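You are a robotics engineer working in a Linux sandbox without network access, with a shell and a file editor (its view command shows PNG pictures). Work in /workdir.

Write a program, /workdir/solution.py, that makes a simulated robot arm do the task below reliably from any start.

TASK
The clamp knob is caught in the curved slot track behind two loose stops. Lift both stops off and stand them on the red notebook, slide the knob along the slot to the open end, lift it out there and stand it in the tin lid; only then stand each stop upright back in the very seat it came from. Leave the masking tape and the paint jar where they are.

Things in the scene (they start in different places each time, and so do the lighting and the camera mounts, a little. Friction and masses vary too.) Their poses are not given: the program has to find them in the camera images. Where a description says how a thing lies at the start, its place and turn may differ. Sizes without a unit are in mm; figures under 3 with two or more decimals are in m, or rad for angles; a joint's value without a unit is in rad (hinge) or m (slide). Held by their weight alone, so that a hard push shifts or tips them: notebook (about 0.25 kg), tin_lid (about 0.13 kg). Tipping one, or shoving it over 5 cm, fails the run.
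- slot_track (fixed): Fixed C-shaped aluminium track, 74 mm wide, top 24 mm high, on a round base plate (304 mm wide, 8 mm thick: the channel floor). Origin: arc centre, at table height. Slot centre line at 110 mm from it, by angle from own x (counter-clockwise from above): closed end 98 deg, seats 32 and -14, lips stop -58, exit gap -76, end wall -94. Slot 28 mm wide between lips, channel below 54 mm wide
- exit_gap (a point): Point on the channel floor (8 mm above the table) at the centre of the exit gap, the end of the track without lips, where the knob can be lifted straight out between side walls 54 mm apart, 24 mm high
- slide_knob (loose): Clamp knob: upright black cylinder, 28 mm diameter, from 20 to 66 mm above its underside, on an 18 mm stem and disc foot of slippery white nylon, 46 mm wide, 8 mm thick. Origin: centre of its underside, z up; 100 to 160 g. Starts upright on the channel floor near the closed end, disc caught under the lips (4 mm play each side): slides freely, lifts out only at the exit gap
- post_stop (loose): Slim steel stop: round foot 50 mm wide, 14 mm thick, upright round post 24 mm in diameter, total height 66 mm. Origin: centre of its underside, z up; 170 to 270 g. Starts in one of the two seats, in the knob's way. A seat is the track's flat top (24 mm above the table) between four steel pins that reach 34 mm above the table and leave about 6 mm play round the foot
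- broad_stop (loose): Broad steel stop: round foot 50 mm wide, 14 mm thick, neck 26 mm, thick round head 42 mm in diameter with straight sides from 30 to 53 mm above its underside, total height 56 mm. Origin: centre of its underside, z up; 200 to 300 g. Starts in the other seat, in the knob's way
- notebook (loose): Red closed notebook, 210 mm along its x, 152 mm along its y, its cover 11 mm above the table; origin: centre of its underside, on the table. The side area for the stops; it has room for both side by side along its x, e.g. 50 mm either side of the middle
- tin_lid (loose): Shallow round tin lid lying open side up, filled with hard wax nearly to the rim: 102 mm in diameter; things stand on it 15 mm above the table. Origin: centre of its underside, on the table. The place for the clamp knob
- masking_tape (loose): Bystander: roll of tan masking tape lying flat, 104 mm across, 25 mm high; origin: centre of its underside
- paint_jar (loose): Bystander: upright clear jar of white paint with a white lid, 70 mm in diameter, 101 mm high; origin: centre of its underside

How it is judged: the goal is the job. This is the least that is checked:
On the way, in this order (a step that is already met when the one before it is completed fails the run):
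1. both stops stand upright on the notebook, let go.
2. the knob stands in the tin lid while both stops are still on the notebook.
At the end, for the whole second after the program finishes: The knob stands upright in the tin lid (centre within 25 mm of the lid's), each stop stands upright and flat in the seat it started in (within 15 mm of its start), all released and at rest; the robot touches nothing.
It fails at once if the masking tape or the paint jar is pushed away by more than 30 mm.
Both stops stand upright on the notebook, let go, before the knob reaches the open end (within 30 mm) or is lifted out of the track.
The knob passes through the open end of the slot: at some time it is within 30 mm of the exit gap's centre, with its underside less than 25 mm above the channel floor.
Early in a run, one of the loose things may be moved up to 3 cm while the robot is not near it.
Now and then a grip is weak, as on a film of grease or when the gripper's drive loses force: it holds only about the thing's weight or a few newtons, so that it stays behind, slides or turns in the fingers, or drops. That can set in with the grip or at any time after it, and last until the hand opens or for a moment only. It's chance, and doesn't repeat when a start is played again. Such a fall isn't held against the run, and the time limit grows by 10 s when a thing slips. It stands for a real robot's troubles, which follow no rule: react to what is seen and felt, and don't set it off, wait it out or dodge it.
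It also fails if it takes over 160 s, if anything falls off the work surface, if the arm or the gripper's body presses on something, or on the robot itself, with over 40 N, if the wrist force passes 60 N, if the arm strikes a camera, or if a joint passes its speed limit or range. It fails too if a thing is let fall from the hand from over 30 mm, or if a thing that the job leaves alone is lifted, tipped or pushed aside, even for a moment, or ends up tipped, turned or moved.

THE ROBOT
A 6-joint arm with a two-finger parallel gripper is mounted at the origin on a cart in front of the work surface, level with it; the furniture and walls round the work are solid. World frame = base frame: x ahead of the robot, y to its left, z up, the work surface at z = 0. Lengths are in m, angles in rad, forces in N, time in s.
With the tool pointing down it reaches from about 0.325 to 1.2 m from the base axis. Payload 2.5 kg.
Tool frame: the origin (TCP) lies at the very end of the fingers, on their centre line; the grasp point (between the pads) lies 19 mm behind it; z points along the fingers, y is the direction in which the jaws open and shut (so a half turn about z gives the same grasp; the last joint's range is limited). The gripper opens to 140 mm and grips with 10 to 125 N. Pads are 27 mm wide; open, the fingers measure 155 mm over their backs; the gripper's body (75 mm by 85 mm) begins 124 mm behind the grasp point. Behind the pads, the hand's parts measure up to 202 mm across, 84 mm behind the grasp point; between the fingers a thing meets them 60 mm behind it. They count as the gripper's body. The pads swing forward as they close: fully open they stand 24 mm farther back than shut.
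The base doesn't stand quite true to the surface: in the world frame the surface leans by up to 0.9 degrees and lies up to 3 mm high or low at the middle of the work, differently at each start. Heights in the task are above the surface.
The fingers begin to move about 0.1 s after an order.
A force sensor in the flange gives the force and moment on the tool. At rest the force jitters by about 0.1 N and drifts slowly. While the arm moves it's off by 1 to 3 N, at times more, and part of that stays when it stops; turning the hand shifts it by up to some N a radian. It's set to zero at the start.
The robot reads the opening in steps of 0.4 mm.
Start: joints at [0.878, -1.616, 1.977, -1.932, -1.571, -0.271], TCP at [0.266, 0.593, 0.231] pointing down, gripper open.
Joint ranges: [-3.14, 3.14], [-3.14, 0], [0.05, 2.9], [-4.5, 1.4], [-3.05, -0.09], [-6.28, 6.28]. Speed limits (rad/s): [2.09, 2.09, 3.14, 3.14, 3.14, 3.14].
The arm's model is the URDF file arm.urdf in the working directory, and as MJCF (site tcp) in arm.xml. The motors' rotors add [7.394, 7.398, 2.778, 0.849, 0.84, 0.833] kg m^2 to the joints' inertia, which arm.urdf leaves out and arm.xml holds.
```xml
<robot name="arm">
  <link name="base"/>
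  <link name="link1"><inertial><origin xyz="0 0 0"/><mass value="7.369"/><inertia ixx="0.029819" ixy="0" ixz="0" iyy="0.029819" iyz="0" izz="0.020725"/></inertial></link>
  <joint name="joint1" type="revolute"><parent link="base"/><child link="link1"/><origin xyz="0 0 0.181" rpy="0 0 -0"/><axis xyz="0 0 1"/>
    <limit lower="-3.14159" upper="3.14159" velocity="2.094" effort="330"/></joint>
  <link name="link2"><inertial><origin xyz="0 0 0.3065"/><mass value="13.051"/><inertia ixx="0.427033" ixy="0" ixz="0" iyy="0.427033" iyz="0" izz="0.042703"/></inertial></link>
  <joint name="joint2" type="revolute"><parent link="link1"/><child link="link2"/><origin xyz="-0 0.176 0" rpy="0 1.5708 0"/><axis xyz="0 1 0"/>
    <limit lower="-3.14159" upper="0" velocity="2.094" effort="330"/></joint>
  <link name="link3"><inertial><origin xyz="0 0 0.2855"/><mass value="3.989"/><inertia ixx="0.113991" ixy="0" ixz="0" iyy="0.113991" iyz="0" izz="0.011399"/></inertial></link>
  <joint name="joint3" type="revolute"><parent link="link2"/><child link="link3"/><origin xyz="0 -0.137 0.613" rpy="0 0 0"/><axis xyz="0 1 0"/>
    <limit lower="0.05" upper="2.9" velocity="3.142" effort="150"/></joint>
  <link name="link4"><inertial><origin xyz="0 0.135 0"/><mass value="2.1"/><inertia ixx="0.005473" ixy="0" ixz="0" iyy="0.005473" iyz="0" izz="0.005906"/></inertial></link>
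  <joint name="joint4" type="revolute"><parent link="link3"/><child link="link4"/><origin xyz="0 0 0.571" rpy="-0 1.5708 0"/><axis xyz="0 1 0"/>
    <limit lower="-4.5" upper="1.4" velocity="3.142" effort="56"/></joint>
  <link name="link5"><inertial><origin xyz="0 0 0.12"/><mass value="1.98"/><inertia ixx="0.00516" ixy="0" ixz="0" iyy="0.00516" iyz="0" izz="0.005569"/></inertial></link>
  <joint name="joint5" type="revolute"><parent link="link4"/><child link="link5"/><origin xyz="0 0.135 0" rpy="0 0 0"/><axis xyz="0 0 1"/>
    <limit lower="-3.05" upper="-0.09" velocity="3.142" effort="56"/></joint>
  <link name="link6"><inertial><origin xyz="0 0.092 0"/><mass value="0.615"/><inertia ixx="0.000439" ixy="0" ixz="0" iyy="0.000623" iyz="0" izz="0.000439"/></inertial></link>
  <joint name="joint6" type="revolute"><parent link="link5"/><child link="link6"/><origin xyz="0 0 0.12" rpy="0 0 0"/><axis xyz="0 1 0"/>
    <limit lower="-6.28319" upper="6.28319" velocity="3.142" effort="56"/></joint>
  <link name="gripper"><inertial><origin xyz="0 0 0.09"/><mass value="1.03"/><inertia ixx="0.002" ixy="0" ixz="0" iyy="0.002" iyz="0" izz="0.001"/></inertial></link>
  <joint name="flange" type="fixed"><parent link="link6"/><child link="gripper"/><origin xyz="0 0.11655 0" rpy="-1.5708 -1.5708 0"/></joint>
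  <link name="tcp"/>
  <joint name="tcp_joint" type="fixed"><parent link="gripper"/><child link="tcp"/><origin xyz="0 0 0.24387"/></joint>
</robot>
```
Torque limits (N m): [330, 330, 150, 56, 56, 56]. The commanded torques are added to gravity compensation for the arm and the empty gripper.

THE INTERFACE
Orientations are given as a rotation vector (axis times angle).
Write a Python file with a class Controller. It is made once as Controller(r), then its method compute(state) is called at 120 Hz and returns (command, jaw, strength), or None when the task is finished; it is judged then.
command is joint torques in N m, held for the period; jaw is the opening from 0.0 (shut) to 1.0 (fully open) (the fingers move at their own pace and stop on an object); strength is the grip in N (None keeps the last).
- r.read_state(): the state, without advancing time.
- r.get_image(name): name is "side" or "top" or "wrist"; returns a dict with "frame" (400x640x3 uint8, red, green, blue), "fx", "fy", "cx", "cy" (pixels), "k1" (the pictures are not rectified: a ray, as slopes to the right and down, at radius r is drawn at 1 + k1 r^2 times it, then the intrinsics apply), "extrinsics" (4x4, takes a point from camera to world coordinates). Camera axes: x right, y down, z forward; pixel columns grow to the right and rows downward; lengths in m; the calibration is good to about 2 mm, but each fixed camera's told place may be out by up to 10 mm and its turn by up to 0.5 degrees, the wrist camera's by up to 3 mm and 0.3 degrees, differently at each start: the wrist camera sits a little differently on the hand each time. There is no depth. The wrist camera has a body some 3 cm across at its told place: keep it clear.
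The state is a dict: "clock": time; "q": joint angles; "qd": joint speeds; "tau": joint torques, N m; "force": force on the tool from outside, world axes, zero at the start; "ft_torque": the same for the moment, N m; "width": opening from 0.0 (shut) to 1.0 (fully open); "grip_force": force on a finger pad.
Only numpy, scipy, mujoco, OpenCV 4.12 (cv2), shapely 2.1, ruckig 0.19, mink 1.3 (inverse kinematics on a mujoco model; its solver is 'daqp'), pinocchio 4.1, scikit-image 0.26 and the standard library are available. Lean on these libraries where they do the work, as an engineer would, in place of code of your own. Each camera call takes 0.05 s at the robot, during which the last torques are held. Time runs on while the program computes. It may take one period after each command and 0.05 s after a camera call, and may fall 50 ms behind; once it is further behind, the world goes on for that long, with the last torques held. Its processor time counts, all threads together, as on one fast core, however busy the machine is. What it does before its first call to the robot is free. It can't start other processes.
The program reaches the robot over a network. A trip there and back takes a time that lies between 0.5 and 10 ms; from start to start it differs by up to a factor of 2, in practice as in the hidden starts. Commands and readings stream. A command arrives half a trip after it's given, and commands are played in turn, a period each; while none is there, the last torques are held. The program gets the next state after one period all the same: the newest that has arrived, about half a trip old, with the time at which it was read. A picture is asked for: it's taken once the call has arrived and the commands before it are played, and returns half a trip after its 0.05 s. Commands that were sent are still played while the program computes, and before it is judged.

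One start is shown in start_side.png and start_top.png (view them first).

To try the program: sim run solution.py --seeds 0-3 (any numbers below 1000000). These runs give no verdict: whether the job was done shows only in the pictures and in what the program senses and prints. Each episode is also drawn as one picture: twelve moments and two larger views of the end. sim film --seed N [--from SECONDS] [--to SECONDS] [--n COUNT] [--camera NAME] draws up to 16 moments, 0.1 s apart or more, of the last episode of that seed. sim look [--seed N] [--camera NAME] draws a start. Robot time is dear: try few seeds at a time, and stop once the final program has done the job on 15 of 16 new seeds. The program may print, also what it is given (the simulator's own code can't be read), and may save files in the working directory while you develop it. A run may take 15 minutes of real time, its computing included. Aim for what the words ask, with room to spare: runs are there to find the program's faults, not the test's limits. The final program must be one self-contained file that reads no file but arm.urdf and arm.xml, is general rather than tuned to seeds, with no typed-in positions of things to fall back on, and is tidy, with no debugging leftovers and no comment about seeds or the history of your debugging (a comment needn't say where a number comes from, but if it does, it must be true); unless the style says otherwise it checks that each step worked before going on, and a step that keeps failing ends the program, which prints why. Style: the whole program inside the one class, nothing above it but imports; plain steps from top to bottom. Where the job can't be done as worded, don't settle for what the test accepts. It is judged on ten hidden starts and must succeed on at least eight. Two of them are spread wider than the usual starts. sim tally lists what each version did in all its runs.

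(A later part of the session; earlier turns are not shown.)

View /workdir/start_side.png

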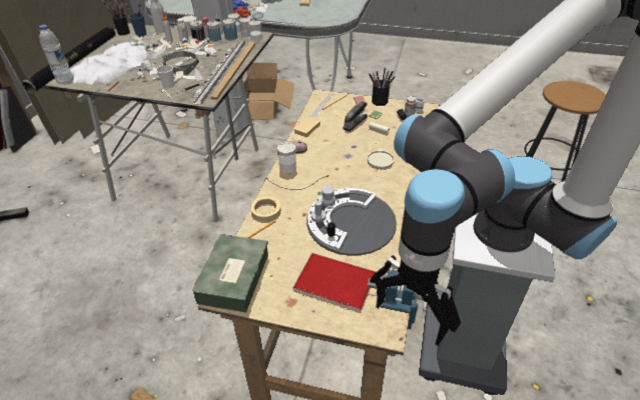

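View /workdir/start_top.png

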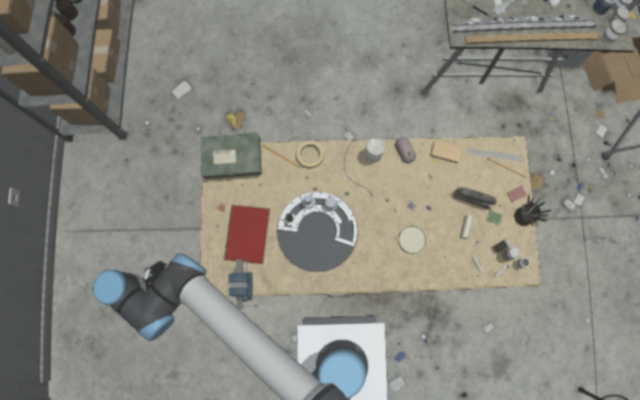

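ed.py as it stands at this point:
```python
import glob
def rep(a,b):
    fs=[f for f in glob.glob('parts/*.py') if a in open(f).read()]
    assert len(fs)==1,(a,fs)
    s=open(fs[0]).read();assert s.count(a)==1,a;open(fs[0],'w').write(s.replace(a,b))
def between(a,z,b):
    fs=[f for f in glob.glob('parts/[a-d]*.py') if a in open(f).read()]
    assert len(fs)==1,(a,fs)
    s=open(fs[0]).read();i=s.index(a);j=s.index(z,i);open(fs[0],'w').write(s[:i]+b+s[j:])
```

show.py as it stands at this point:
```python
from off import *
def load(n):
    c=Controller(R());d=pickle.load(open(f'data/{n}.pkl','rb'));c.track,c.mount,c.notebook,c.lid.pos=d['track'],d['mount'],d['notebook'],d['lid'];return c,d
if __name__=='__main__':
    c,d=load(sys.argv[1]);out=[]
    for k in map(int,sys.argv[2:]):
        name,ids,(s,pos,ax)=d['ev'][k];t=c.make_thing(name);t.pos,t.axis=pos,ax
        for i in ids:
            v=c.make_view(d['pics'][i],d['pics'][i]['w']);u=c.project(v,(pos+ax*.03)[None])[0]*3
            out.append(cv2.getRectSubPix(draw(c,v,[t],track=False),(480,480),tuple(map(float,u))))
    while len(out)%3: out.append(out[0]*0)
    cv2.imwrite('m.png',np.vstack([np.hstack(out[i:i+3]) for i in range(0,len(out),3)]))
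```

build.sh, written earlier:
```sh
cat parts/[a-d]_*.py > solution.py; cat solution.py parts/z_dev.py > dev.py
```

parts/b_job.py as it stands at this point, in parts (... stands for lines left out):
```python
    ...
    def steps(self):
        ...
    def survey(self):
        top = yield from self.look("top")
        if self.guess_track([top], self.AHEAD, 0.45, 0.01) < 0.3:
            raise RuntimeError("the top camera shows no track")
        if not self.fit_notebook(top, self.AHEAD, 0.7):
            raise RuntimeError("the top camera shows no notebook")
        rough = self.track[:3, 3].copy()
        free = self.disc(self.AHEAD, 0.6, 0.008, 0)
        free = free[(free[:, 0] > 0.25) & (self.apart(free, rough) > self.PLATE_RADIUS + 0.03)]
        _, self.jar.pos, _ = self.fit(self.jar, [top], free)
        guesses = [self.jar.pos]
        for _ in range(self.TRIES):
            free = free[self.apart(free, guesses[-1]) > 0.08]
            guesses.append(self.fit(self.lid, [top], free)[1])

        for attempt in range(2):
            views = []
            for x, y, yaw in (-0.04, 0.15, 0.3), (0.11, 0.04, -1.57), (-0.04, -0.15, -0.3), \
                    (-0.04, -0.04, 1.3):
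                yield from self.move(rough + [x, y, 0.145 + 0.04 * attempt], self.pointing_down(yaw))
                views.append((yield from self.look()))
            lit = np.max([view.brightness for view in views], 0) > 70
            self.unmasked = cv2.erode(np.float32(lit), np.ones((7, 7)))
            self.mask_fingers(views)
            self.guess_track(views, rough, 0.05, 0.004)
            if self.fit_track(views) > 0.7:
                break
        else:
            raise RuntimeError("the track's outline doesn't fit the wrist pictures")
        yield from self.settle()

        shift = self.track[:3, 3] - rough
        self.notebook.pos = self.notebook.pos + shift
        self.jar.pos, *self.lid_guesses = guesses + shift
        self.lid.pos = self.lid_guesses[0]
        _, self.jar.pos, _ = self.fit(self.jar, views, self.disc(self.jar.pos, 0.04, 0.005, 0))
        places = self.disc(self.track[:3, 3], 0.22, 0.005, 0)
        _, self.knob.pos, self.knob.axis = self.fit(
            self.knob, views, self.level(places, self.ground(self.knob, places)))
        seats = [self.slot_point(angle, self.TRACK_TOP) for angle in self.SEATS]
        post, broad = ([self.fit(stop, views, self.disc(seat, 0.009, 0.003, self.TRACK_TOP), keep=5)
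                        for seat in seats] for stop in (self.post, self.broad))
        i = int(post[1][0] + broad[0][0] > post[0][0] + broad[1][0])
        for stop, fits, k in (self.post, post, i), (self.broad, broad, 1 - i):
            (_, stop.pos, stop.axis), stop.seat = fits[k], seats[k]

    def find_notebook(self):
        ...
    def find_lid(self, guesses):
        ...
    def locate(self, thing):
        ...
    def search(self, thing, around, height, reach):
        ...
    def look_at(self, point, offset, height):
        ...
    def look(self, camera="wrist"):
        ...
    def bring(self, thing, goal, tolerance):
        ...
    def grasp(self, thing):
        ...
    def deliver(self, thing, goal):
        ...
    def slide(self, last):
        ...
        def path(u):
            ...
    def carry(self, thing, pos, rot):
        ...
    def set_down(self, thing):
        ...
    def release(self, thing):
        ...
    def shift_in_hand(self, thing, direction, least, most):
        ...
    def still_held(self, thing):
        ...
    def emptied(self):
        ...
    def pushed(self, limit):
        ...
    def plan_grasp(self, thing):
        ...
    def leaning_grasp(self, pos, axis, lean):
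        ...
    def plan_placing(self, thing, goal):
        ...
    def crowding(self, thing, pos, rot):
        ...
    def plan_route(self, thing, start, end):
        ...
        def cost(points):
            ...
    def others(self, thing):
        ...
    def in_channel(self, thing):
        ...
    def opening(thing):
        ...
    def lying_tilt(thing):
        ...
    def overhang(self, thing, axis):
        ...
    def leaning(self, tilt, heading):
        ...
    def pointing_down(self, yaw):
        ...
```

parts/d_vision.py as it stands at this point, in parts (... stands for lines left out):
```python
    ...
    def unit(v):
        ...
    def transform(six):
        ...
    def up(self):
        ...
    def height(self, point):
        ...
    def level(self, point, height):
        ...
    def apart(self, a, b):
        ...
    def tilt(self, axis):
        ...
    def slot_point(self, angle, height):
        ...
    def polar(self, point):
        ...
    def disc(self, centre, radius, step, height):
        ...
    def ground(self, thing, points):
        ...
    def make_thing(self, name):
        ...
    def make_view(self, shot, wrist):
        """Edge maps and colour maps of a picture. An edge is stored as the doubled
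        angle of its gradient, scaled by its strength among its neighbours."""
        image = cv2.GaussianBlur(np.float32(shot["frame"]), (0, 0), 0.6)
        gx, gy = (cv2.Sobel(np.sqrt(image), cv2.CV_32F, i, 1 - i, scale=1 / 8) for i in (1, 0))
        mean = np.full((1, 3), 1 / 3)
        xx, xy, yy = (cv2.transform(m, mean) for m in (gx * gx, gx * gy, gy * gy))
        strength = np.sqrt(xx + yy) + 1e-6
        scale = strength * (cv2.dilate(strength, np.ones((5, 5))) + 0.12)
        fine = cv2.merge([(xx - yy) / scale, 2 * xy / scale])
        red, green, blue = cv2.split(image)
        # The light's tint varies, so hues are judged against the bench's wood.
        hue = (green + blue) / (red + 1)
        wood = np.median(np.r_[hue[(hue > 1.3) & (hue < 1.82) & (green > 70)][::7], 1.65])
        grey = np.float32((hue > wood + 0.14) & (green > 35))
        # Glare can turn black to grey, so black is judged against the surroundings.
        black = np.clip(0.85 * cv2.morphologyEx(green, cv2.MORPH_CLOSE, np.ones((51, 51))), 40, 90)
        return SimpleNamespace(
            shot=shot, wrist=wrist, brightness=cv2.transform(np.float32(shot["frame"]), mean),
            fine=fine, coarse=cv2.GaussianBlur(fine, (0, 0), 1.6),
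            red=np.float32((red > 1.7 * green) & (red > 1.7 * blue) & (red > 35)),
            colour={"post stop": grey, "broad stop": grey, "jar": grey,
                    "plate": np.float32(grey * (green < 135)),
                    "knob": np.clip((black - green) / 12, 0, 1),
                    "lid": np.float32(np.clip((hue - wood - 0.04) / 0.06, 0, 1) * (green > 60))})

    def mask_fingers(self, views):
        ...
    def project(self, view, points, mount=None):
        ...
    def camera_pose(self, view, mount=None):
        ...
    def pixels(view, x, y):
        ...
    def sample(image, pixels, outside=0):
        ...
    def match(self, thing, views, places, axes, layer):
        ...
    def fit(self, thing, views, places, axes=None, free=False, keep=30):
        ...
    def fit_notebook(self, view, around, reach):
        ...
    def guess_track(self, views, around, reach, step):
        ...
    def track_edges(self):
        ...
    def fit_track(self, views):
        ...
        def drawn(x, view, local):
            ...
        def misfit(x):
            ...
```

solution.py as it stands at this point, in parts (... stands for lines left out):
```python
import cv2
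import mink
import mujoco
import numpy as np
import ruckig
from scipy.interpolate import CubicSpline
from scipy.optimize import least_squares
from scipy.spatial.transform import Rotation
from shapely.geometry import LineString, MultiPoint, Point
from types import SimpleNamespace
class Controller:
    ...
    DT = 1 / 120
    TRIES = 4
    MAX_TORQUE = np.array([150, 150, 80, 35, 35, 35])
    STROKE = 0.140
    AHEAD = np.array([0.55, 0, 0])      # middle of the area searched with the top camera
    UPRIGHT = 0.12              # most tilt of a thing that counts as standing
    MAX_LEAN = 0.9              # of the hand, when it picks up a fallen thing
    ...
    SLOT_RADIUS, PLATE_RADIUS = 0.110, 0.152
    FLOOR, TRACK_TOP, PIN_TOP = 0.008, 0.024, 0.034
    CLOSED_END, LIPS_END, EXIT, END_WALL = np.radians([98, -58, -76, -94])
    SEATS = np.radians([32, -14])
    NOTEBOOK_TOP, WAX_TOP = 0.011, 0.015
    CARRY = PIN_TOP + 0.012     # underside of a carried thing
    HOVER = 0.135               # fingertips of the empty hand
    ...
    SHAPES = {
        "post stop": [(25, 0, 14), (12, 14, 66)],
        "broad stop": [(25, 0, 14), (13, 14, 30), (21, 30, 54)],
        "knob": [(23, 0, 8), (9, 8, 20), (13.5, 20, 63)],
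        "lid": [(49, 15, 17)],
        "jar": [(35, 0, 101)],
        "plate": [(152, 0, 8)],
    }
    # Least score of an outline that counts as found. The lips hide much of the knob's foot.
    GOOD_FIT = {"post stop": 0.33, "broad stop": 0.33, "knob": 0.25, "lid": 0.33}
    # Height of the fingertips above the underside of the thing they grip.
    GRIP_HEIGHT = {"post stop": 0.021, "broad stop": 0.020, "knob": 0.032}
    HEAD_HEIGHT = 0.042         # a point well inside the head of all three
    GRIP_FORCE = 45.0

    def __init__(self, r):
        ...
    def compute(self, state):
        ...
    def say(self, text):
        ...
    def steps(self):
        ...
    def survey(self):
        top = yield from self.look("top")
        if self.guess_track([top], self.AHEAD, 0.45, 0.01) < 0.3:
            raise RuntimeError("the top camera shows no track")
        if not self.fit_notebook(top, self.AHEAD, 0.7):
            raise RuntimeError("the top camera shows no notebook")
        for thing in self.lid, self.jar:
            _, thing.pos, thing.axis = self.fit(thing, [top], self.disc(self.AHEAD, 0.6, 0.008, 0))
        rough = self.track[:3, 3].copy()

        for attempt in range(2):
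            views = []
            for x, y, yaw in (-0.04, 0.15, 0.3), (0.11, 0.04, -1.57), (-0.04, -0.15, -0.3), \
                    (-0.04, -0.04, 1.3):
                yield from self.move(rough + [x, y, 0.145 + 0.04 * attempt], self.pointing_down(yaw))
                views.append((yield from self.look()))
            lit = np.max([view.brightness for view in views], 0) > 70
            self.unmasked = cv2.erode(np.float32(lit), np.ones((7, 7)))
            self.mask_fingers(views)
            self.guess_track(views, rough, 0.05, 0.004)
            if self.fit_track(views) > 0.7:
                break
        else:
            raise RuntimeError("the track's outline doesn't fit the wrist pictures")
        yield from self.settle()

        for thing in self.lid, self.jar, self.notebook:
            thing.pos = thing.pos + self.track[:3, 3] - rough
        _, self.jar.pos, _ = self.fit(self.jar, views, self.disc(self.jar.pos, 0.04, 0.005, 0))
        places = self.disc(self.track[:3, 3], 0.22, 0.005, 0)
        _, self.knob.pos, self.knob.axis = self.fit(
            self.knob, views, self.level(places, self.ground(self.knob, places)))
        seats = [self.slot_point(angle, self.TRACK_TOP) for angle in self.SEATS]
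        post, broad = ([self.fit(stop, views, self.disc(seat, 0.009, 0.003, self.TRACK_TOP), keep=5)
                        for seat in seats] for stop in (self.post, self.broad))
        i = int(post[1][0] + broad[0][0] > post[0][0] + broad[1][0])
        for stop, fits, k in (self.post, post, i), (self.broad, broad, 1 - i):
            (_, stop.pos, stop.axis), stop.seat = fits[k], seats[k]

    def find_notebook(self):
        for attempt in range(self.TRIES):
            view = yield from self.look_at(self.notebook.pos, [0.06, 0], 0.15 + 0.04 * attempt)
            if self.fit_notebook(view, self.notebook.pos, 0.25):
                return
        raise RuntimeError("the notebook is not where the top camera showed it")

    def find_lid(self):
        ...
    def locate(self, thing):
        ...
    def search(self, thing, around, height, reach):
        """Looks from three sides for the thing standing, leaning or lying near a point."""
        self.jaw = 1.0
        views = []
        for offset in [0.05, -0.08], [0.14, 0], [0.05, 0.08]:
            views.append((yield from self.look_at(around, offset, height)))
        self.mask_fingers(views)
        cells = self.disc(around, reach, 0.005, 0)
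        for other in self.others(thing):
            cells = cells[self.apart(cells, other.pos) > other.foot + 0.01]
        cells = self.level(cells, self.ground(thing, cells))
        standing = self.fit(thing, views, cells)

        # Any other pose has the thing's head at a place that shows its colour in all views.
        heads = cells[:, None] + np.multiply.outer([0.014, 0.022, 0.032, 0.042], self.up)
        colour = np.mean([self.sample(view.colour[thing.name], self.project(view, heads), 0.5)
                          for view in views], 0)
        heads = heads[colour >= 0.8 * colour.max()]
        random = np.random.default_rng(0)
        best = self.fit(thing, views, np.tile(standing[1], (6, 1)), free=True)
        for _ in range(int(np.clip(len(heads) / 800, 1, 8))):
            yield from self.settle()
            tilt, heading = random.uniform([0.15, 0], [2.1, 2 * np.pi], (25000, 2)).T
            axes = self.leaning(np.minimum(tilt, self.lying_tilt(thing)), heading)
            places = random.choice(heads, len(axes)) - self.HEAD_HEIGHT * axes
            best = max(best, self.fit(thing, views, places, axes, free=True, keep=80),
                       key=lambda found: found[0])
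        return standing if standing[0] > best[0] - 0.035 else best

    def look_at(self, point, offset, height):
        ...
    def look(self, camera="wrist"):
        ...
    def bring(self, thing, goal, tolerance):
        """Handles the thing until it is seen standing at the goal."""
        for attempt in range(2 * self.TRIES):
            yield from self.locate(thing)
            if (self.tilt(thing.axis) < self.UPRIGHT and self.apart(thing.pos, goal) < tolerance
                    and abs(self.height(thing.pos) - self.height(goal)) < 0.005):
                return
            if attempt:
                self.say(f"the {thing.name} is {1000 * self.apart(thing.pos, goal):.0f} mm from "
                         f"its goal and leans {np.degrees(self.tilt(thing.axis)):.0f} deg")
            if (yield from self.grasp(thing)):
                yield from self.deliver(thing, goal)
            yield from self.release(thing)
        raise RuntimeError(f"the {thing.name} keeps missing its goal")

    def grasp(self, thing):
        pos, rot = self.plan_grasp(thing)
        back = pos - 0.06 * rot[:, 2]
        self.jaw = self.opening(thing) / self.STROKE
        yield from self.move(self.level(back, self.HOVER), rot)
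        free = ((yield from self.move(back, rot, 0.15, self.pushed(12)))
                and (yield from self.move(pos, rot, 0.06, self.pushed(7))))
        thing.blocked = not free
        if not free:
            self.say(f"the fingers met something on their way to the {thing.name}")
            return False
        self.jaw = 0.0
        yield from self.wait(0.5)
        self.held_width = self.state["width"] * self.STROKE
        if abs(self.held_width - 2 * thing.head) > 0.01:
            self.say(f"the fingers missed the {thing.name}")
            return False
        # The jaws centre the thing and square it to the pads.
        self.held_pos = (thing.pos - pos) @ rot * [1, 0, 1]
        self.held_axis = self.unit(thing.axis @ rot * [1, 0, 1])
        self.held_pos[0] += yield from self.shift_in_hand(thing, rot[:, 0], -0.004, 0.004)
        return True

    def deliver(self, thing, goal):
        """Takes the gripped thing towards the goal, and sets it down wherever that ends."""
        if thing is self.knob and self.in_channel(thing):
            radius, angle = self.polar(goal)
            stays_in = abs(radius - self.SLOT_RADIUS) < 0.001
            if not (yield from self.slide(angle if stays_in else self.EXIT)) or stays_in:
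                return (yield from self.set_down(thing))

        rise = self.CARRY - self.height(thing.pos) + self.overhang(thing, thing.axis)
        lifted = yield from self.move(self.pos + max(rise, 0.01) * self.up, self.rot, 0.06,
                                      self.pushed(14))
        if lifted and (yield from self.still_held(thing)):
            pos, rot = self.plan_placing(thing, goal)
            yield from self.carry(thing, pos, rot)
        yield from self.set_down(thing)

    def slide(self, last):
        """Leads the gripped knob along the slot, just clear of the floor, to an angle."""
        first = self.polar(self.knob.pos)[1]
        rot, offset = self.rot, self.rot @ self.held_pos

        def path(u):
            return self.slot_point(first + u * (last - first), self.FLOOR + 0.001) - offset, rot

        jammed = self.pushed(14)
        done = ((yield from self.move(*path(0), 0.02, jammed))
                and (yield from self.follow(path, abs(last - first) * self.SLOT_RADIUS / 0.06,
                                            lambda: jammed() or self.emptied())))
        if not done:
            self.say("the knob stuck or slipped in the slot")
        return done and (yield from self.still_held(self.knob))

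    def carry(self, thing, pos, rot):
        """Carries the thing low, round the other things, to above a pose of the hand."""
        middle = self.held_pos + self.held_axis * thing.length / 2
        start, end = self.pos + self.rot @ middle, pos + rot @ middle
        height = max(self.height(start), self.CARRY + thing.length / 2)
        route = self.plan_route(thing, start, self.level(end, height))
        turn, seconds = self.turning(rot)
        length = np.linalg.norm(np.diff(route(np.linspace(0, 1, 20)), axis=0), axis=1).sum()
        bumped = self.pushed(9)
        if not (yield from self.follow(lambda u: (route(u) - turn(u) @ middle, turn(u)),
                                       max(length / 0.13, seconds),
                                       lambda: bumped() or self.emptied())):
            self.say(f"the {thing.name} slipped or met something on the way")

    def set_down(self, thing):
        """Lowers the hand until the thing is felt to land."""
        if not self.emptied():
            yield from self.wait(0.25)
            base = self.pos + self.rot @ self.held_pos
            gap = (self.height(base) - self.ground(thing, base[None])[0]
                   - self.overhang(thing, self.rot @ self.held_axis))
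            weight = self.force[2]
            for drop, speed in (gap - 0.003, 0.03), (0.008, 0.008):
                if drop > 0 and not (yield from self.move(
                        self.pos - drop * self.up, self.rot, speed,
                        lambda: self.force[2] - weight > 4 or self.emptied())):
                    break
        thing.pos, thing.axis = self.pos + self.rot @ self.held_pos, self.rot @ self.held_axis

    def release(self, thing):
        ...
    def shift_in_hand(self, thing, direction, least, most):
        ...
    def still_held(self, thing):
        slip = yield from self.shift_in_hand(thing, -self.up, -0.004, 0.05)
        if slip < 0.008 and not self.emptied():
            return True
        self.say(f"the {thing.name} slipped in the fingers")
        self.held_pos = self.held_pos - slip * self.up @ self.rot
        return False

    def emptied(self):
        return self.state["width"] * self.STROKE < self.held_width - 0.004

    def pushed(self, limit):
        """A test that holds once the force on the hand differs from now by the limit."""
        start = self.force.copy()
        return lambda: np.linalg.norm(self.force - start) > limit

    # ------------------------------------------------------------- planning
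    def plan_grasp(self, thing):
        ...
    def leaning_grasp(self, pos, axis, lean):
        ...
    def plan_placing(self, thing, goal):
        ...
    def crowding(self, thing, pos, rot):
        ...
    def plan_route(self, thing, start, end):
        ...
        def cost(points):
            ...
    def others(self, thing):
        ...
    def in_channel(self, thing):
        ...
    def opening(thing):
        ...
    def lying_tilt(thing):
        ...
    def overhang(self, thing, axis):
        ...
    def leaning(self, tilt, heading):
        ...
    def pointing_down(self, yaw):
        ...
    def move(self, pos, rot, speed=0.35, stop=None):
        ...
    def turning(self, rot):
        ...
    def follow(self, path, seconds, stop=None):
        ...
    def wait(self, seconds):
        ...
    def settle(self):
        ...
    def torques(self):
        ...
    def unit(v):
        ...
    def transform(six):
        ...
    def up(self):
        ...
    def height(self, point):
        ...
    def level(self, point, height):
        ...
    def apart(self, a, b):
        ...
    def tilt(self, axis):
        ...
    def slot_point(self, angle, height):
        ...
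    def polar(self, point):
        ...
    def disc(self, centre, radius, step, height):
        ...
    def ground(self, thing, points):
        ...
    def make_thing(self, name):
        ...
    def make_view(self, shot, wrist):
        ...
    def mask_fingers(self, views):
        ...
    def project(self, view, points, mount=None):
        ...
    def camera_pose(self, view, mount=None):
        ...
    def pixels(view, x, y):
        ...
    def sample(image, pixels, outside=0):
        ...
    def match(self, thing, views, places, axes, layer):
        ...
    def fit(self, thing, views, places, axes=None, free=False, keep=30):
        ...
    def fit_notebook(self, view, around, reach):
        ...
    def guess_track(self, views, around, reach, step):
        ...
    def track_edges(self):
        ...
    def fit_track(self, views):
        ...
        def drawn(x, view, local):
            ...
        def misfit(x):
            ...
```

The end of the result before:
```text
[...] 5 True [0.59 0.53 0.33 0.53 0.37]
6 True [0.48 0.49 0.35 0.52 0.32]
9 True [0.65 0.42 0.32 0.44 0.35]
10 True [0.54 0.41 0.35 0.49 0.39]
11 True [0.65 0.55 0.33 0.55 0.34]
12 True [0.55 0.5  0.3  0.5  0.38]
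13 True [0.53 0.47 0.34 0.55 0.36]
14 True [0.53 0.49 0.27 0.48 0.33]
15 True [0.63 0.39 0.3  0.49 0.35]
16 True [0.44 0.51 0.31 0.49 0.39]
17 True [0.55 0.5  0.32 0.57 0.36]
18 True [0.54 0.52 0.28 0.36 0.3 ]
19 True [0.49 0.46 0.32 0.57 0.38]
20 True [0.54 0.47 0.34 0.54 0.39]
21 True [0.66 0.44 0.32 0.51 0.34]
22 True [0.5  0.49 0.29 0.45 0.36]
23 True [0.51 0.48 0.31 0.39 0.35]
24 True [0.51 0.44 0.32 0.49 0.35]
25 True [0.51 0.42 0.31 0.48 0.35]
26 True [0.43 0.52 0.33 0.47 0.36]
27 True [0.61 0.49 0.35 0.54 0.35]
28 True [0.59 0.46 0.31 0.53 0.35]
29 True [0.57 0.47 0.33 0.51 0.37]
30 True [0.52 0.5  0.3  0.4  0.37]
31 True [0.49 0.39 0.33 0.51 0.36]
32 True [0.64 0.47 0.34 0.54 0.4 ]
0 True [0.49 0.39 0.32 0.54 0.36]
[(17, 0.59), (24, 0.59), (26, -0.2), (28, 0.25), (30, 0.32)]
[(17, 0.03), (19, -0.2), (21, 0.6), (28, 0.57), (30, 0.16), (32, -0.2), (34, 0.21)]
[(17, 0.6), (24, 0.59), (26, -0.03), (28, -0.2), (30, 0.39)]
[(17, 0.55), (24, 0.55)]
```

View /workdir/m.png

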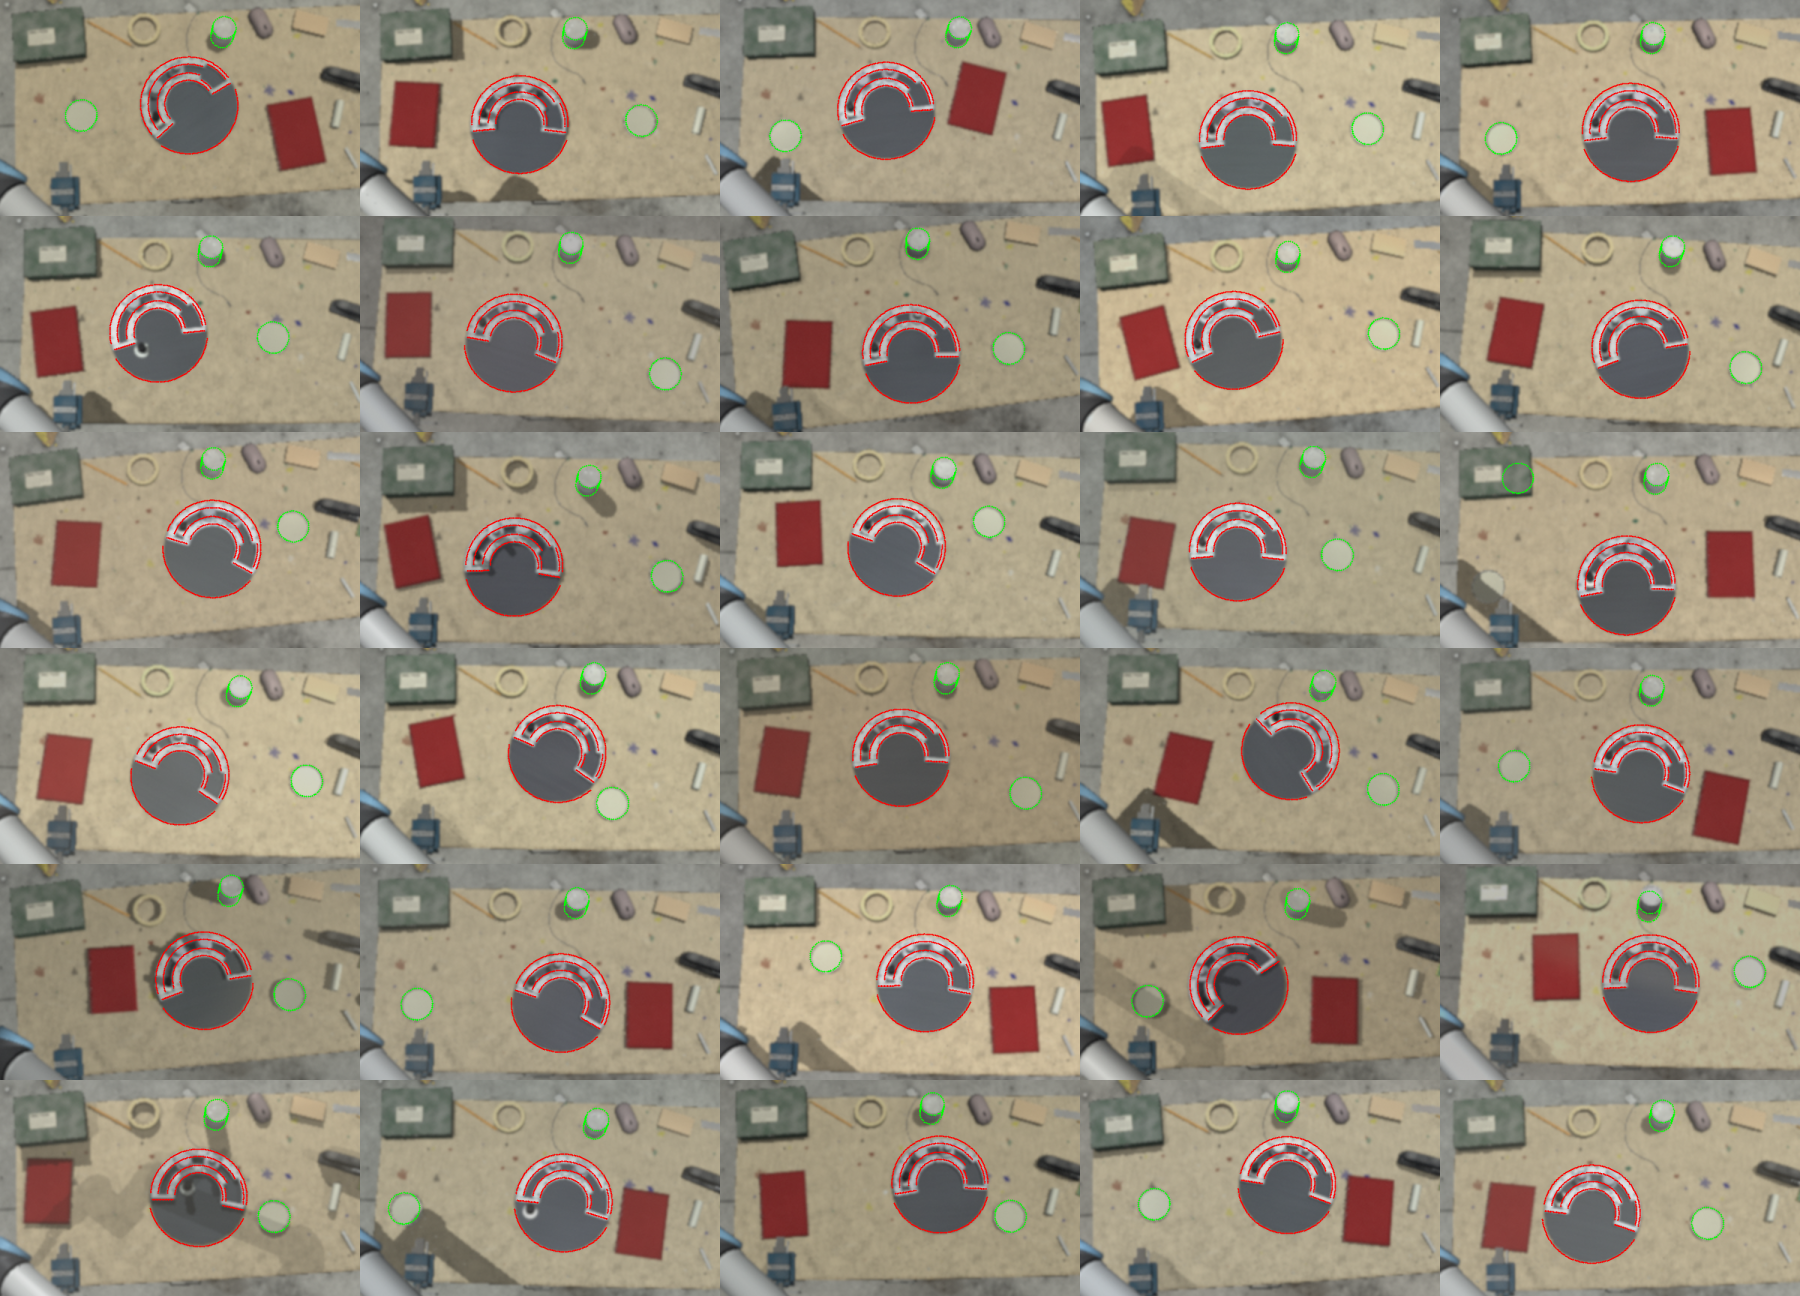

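```bash
cd /workdir; python - <<'E'
from ed import *
rep('''        guesses = [self.jar.pos]
        for _ in range(self.TRIES):
            free = free[self.apart(free, guesses[-1]) > 0.08]
            guesses.append(self.fit(self.lid, [top], free)[1])
''','')
rep("free = self.disc(self.AHEAD, 0.6, 0.008, 0)","free = self.disc(self.AHEAD, 0.55, 0.006, 0)")
between("        shift = self.track[:3, 3] - rough","        places = self.disc(self.track",'''        # The track shows how far the top camera is out.
        shift = self.track[:3, 3] - rough
        self.notebook.pos = self.notebook.pos + shift
        _, self.jar.pos, _ = self.fit(self.jar, views, self.disc(self.jar.pos + shift, 0.03, 0.005, 0))

        # Each picture offers a place for the lid, to be checked from close by later.
        free = self.level(free[self.apart(free, self.jar.pos) > 0.1], 0)
        offers = sorted((self.fit(self.lid, [view], free) for view in [top] + views),
                        key=lambda found: -found[0])
        self.lid_guesses = [pos for _, pos, _ in offers]
        self.lid.pos = self.lid_guesses[0]
        yield from self.settle()

''')
rep('''np.float32(np.clip((hue - wood - 0.04) / 0.06, 0, 1) * (green > 60))''','''np.float32(np.interp(hue - wood, [0.04, 0.1, 0.32, 0.4], [0, 1, 1, 0])
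                                      * (green > 60))''')
rep('"lid": 0.33}','"lid": 0.36}')
E
sh build.sh; cat > go.sh <<'E'
P=${P:-dev.py}; for s in "$@"; do (sim run $P --seeds $s > data/out_$s.log 2>&1) & done; wait; for s in "$@"; do grep -v " run$" data/out_$s.log | sed 's/(forces smoothed.*limit)//'; done
E
time sh go.sh 13 24 23 26
```

```text
seed 13: ran (92.39 s, 0.53 s of it while the program computed)
  peaks : {'wrist_N': 8.42, 'joint_speed': 0.69}
  printed:
      39.6 s  both stops stand on the notebook
      63.4 s  the knob stands in the lid
      91.0 s  done: both stops are back in their seats
    data/r21088
seed 13 drawn, picture: /workdir/pics/film_12_13.png
seed 24: ran (92.96 s, 0.47 s of it while the program computed)
  peaks : {'wrist_N': 8.17, 'joint_speed': 0.69}
  printed:
      39.1 s  both stops stand on the notebook
      62.8 s  the knob stands in the lid
      91.6 s  done: both stops are back in their seats
    data/r18532
seed 24 drawn, picture: /workdir/pics/film_13_24.png
seed 23: ran (96.3 s, 0.48 s of it while the program computed)
  peaks : {'wrist_N': 9.6, 'joint_speed': 0.66}
  printed:
      41.7 s  both stops stand on the notebook
      65.7 s  the knob stands in the lid
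      95.0 s  done: both stops are back in their seats
    data/r23475
seed 23 drawn, picture: /workdir/pics/film_10_23.png
seed 26: ran (132.28 s, 0.48 s of it while the program computed)
  peaks : {'wrist_N': 10.16, 'joint_speed': 0.68}
  printed:
      39.6 s  both stops stand on the notebook
      44.3 s  the knob is NOT in the slot as the task says: feeding it in to the closed end, to do the job from there
      79.5 s  the knob slipped in the fingers
      84.6 s  the knob is 601 mm from its goal and leans 0 deg
     101.1 s  the knob stands in the lid
     130.9 s  done: both stops are back in their seats
    data/r50457
seed 26 drawn, picture: /workdir/pics/film_11_26.png

real	2m57.889s
user	0m0.114s
sys	0m0.041s
```

```bash
cd /workdir; sed -n '/SAY both/,/SAY the knob stands/p' data/r50457.txt; for r in r21088 r18532 r23475; do echo; grep -E "fit|track" data/$r.txt | sed -E 's/.*fit [0-9]+ ([a-z]+)[a-z ]*\[[^]]*\] ([-0-9.]+).*/\1 \2/' | tr '\n' ' '; echo; grep -E "inhand" data/$r.txt | awk '{printf "%s %s, ",$(NF-1),$NF}';  grep " set " data/$r.txt | awk '{printf "%s ",$(NF-2)}'; done; cat > plot.py <<'E'
from show import *
c,d=load(sys.argv[1]);L=d['log'];m=(L[:,0]>float(sys.argv[2]))&(L[:,0]<float(sys.argv[3]));print(L[m][::int(sys.argv[4]),:9].round(3))
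E
python plot.py r50457 77 81 12
```

View /workdir/pics/film_11_26.png

```text
  39.6   SAY both stops stand on the notebook
  42.5   fit 20 lid [17] 0.59 [ 0.4784  0.4189 -0.0035] h 0.0 tilt 0
  44.3   fit 21 knob [18] 0.67 [0.486  0.0312 0.0063] h 8.0 tilt 0
  44.3   SAY the knob is NOT in the slot as the task says: feeding it in to the closed end, to do the job from there
  44.7   fit 22 knob [19] 0.66 [0.4863 0.0312 0.0063] h 8.0 tilt 0
  47.7   inhand knob 20 x 0.5
  49.0   inhand knob 21 slip -0.5
  53.6   set knob [ 0.5198 -0.1804  0.0074] h 8.1 w 25.7
  55.7   fit 23 knob [22] 0.68 [ 0.5194 -0.181   0.0073] h 8.0 tilt 0
  56.2   fit 24 knob [23] 0.67 [ 0.5195 -0.1809  0.0073] h 8.0 tilt 0
  59.1   inhand knob 24 x -1.0
  65.3   inhand knob 25 slip -4.0
  66.0   set knob [0.5636 0.0295 0.0059] h 7.7 w 25.7
  68.7   fit 25 knob [26] 0.39 [0.5649 0.0302 0.0062] h 8.0 tilt 0
  69.1   fit 26 knob [27] 0.39 [0.5648 0.0299 0.0062] h 8.0 tilt 0
  72.1   inhand knob 28 x 0.0
  78.2   inhand knob 29 slip 3.0
  79.5   inhand knob 30 slip 12.0
  79.5   SAY the knob slipped in the fingers
  82.0   set knob [ 0.5198 -0.1804  0.005 ] h 5.7 w 26.4
  84.6   fit 27 knob [31] 0.69 [ 0.5205 -0.1808  0.0073] h 8.0 tilt 0
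  84.6   SAY the knob is 601 mm from its goal and leans 0 deg
  87.6   inhand knob 32 x -0.5
  88.7   inhand knob 33 slip 1.5
  90.0   inhand knob 34 slip 5.5
  97.3   set knob [0.4784 0.419  0.013 ] h 16.4 w 25.7
  99.3   fit 28 knob [35] 0.47 [0.479  0.4196 0.0115] h 15.0 tilt 0
 100.2   fit 29 lid [36] 0.59 [ 0.4783  0.4187 -0.0034] h 0.0 tilt 0
 101.1   fit 30 knob [37] 0.47 [0.4779 0.4189 0.0115] h 15.0 tilt 0
 101.1   SAY the knob stands in the lid

plate 0.58 jar 0.50 plate 0.24    7.5   track 0.9201359388275276 [0.503  0.0833 0.0023] [ 0.0049 -0.0037  1.    ] [-0.0017  0.0002  0.0001] jar -0.13 lid 0.59 lid 0.11 lid 0.16 lid 0.61 lid 0.14 knob 0.29 post 0.26 post 0.49 broad 0.47 broad 0.28 broad 0.45 broad 0.66 post 0.43 post 0.68 broad 0.67 post 0.68 lid 0.55 knob 0.35 knob 0.34 knob 0.53 lid 0.55 knob 0.53 post 0.68 post 0.44 broad 0.65 broad 0.47 broad 0.46 post 0.38 
x 0.0, slip 1.0, x -1.0, slip 0.5, x -0.5, slip 1.0, slip -4.0, x 0.0, slip 0.0, x 0.0, slip 1.0, 11.4 11.0 14.4 23.6 23.7 
plate 0.55 jar 0.43 plate 0.24    7.9   track 0.9317199654278306 [ 0.5157 -0.0751 -0.0019] [-0.0102 -0.0127  0.9999] [0.0016 0.0029 0.0001] jar 0.03 lid 0.53 lid 0.01 lid 0.18 lid 0.64 lid 0.10 knob 0.40 post 0.25 post 0.47 broad 0.50 broad 0.30 broad 0.45 broad 0.71 post 0.47 post 0.67 broad 0.71 post 0.67 lid 0.62 knob 0.40 knob 0.41 knob 0.48 lid 0.63 knob 0.51 post 0.67 post 0.46 broad 0.71 broad 0.44 broad 0.44 post 0.45 
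x 0.0, slip 1.0, x -0.5, slip 0.5, x -1.0, slip 4.0, slip 3.5, x 0.0, slip 0.5, x 0.5, slip -0.5, 10.6 10.4 14.7 24.2 24.2 
plate 0.66 jar 0.50 plate 0.29    7.6   track 0.9336244541484716 [0.5093 0.0687 0.0041] [-0.0047  0.0123  0.9999] [-0.0015 -0.0001 -0.    ] jar -0.11 lid 0.51 lid 0.54 lid 0.16 lid 0.25 lid 0.14 knob 0.24 post 0.44 post 0.24 broad 0.24 broad 0.44 broad 0.44 broad 0.68 post 0.42 post 0.69 broad 0.68 post 0.69 lid 0.61 knob 0.36 knob 0.36 knob 0.58 lid 0.60 knob 0.59 post 0.69 post 0.41 broad 0.67 broad 0.44 broad 0.44 post 0.39 
x 0.0, slip -0.5, x 0.0, slip -1.5, x 0.5, slip 0.5, slip 0.0, x 0.0, slip 1.0, x 0.5, slip 1.0, 9.2 8.7 15.2 25.6 25.7 [[77.008  0.564 -0.17   0.04   0.974  0.161 -0.436 27.156  6.585]
 [77.108  0.559 -0.172  0.04   0.844  0.641 -0.371 27.156  6.645]
 [77.208  0.553 -0.174  0.04  -0.023  0.097 -0.81  27.156  6.643]
 [77.308  0.547 -0.176  0.04   0.692  0.332 -0.118 27.156  6.639]
 [77.408  0.541 -0.178  0.04   0.053 -0.252 -0.074 27.156  6.669]
 [77.508  0.535 -0.179  0.04   1.088  0.613  0.612 27.156  6.676]
 [77.608  0.53  -0.18   0.04  -0.157  0.254  0.93  27.156  6.675]
 [77.708  0.524 -0.18   0.04   0.718  0.097 -0.859 27.156  6.628]
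 [77.808  0.521 -0.18   0.04   0.607 -0.218  0.786 27.156  6.679]
 [77.908  0.52  -0.18   0.04   0.087 -0.152 -0.929 27.156  6.608]
 [78.008  0.52  -0.18   0.04   0.153 -0.118 -0.095 27.156  6.631]
 [78.108  0.52  -0.18   0.04   0.078  0.28  -0.123 27.156  6.651]
 [78.258  0.52  -0.18   0.04   0.151  0.079 -0.777 27.156  6.601]
 [78.358  0.52  -0.18   0.04   0.304 -0.29  -1.359 27.156  6.586]
 [78.458  0.52  -0.18   0.042 -0.056 -0.108 -1.906 27.156  6.543]
 [78.558  0.52  -0.18   0.045  0.703  0.46  -0.856 27.156  6.545]
 [78.658  0.52  -0.18   0.05   0.427  0.013 -2.718 24.552 47.243]
 [78.758  0.52  -0.18   0.056 -0.418  0.118 -2.277 24.552 49.289]
 [78.858  0.52  -0.18   0.062 -0.081 -0.752 -1.351 24.552 49.291]
 [78.958  0.52  -0.18   0.068  0.252  0.117 -1.718 24.552 49.292]
 [79.058  0.52  -0.18   0.074  0.148  0.177 -1.121 24.552 49.293]
 [79.158  0.52  -0.18   0.077 -0.115  0.48  -1.657 24.552 49.293]
 [79.258  0.52  -0.18   0.078 -0.048  0.004 -1.56  24.552 49.294]
 [79.358  0.52  -0.18   0.078  0.139  0.021 -1.736 24.552 49.293]
 [79.458  0.52  -0.18   0.078  0.316  0.243 -1.667 24.552 49.294]
 [79.608  0.52  -0.18   0.078 -0.412  0.098 -2.239 24.552 49.294]
 [79.708  0.52  -0.18   0.078 -0.184  0.082 -2.128 24.552 49.294]
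 [79.808  0.52  -0.18   0.078  0.068  0.211 -1.852 24.552 49.294]
 [79.908  0.52  -0.18   0.078 -0.268  0.306 -1.768 24.552 49.295]
 [80.008  0.52  -0.18   0.078 -0.093  0.044 -1.8   24.552 49.294]
 [80.108  0.52  -0.18   0.076  0.156  0.287 -1.542 24.552 49.294]
 [80.208  0.52  -0.18   0.073 -0.521  0.205 -1.144 24.552 49.294]
 [80.308  0.52  -0.18   0.071  0.401  0.391 -1.537 24.552 49.294]
 [80.408  0.52  -0.18   0.068 -0.038  0.12  -1.956 24.552 49.295]
 [80.508  0.52  -0.18   0.065 -0.038 -0.035 -1.065 24.552 49.295]
 [80.608  0.52  -0.18   0.062  0.018 -0.228 -1.305 24.552 49.295]
 [80.708  0.52  -0.18   0.059 -0.815 -0.432 -2.051 24.552 49.295]
 [80.808  0.52  -0.18   0.056 -0.384 -0.175 -0.994 24.552 49.294]
 [80.908  0.52  -0.18   0.055  0.104 -0.06  -1.465 24.552 49.294]]
```

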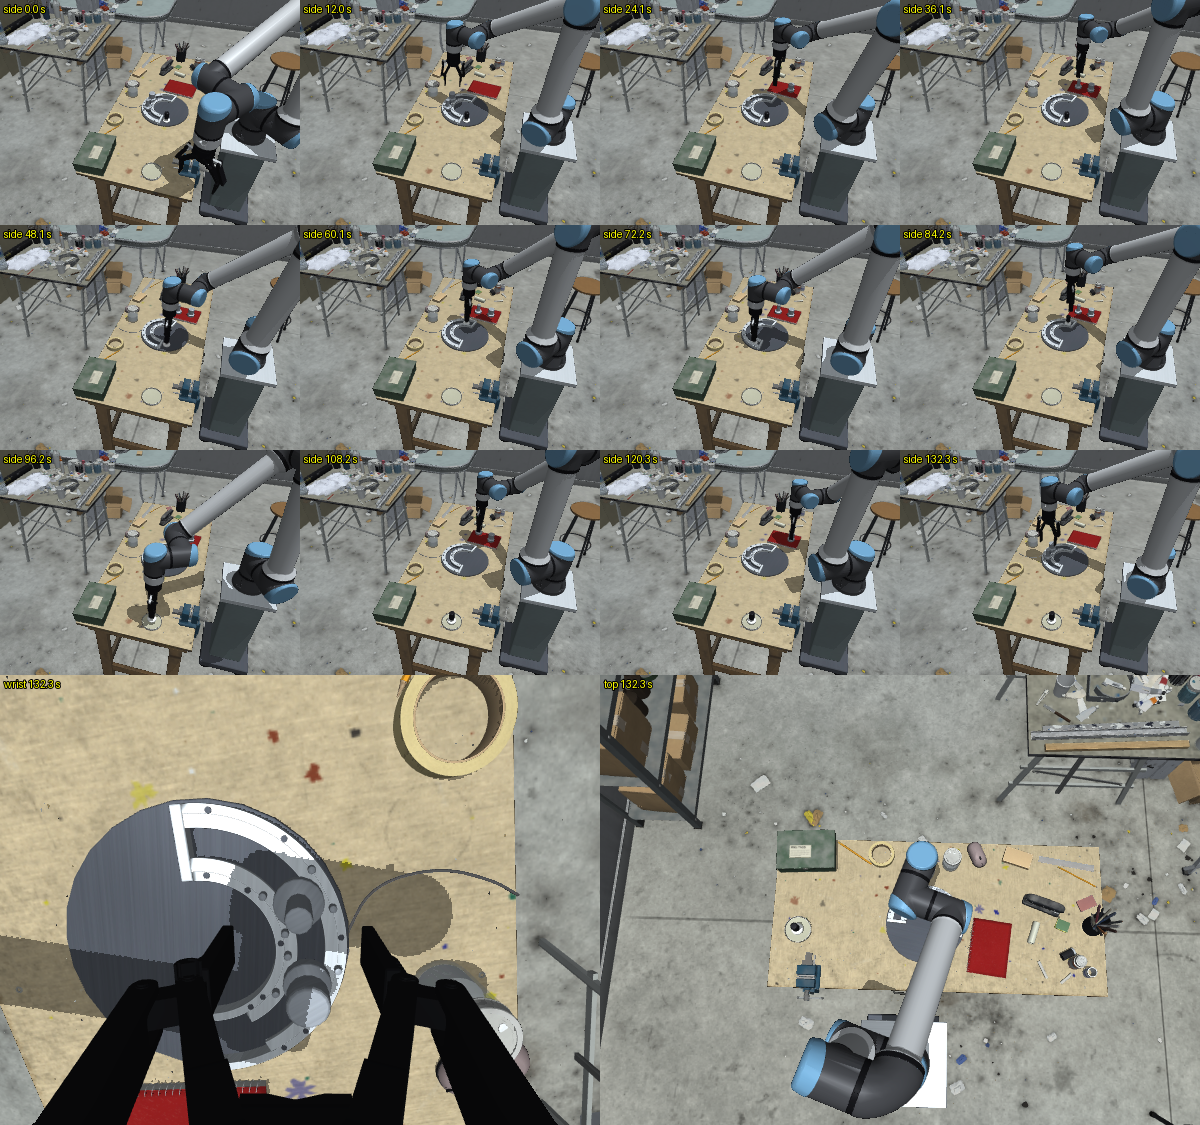

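```bash
cd /workdir; python - <<'E'
from ed import *
rep('''        return standing if standing[0] > best[0] - 0.035 else best
''','''        same = self.tilt(best[2]) < self.UPRIGHT and np.linalg.norm(best[1] - standing[1]) < 0.007
        return standing if same or standing[0] > best[0] - 0.02 else best
''')
rep('''        # The jaws centre the thing''','''        if self.weak():
            self.say(f"the grip on the {thing.name} is weak")
            return False
        # The jaws centre the thing''')
rep('''        lifted = yield from self.move(self.pos + max(rise, 0.01) * self.up, self.rot, 0.06,
                                      self.pushed(14))
        if lifted and (yield from self.still_held(thing)):
''','''        snagged = self.pushed(16)
        if not (yield from self.move(self.pos + max(rise, 0.01) * self.up, self.rot, 0.06,
                                     lambda: snagged() or self.weak())):
            self.say(f"the {thing.name} snagged or the grip gave way on lifting")
        elif (yield from self.still_held(thing)):
''')
rep("lambda: jammed() or self.emptied()","lambda: jammed() or self.weak() or self.emptied()")
rep('''        return done and (yield from self.still_held(self.knob))''','''        return done''')
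between("        if not (yield from self.follow(lambda u: (route(u)","    def set_down",'''
        def trouble():
            return bumped() or self.emptied() or (self.weak() and self.over_flat_ground(thing))

        if not (yield from self.follow(lambda u: (route(u) - turn(u) @ middle, turn(u)),
                                       max(length / 0.13, seconds), trouble)):
            self.say(f"the {thing.name} slipped or met something on the way")

''')
rep('''            for drop, speed in (gap - 0.003, 0.03), (0.008, 0.008):
''','''            for drop, speed in (gap - 0.003, 0.03), (0.05, 0.01):
                drop = min(drop, self.height(self.pos) - 0.005)
''')
rep("slip < 0.008","slip < 0.010")
rep('''    def pushed(self''','''    def weak(self):
        return self.state["grip_force"] < self.GRIP_FORCE / 2

    def over_flat_ground(self, thing):
        heights = self.ground(thing, self.disc(self.pos + self.rot @ self.held_pos, 0.04, 0.01, 0))
        return heights.min() == heights.max()

    def pushed(self''')
rep('''        for attempt in range(2 * self.TRIES):
            yield from self.locate''','''        for attempt in range(self.TRIES + 1):
            yield from self.locate''')
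rep('''            if attempt:
''','''            if attempt == self.TRIES:
                raise RuntimeError(f"the {thing.name} keeps missing its goal")
            if attempt:
''')
rep('''release(thing)
        raise RuntimeError(f"the {thing.name} keeps missing its goal")
''','''release(thing)
''')
rep("TRIES = 4","TRIES = 6")
rep('''        for attempt in range(self.TRIES):
            view = yield from self.look_at(self.notebook.pos, [0.06, 0], 0.15 + 0.04 * attempt)''','''        for height in 0.15, 0.2, 0.28:
            view = yield from self.look_at(self.notebook.pos, [0.06, 0], height)''')
E
cat > inject.txt <<'E'

Logged=Controller
class Controller(Logged):
    # development only: let go during carry number N, when the thing crosses radius RAD about the track
    ncarry=0;cur=None;t_open=None;prev=None;placed=0
    def carry(s,t,*a):
        s.ncarry+=1;s.cur=t;s.prev=None
        yield from super().carry(t,*a);s.cur=None
    def bring(s,*a):
        yield from super().bring(*a)
        if s.t_open: raise RuntimeError('TEST OVER, recovered')
    def compute(s,st):
        out=super().compute(st)
        if out is None: return None
        if s.cur and s.ncarry==N and s.t_open is None:
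            r=s.polar(s.pos)[0]-RAD
            if s.prev is not None and r*s.prev<0: s.t_open=st['clock'];s.say('INJECT')
            s.prev=r
        if s.t_open and st['clock']<s.t_open+.2: return out[0],max(out[1],(s.held_width+.008)/.14),out[2]
        return out
E
sh build.sh; cat > inj.sh <<'E'
for a in "$@"; do IFS=, read s n r <<X
$a
X
(cat dev.py; echo "N=$n;RAD=$r"; cat inject.txt) > inj_$s.py; P=inj_$s.py sh go.sh $s > data/i_$s.log & done; wait; for a in "$@"; do cat data/i_${a%%,*}.log; done
E
time sh inj.sh 30,1,0.135 31,2,0.14 32,3,0.135 33,1,0.118
```

```text
seed 30: ran (35.85 s, 0.74 s of it while the program computed)
  peaks : {'wrist_N': 7.91, 'joint_speed': 0.66}
  printed:
      16.4 s  INJECT
      24.3 s  the broad stop is 21 mm from its goal and leans 0 deg
      34.5 s  giving up: TEST OVER, recovered
    data/r24456
seed 30 drawn, picture: /workdir/pics/film_14_30.png
seed 31: ran (40.86 s, 0.65 s of it while the program computed)
  peaks : {'wrist_N': 10.48, 'joint_speed': 0.67}
  printed:
      30.8 s  INJECT
      39.4 s  giving up: TEST OVER, recovered
    data/r2498
seed 31 drawn, picture: /workdir/pics/film_15_31.png
seed 32: ran (91.3 s, 0.67 s of it while the program computed)
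  peaks : {'wrist_N': 7.92, 'joint_speed': 0.63}
  printed:
      39.2 s  both stops stand on the notebook
      54.7 s  INJECT
      55.1 s  the knob slipped or met something on the way
      60.3 s  the knob is 140 mm from its goal and leans 96 deg
      78.8 s  the knob is 340 mm from its goal and leans 0 deg
      90.0 s  giving up: TEST OVER, recovered
    data/r9469
seed 32 drawn, picture: /workdir/pics/film_16_32.png
seed 33: ran (37.28 s, 0.66 s of it while the program computed)
  peaks : {'wrist_N': 14.28, 'joint_speed': 0.65}
  printed:
      16.4 s  INJECT
      25.8 s  the broad stop is 16 mm from its goal and leans 0 deg
      35.9 s  giving up: TEST OVER, recovered
    data/r80133
seed 33 drawn, picture: /workdir/pics/film_17_33.png

real	1m57.718s
user	0m0.147s
sys	0m0.044s
```

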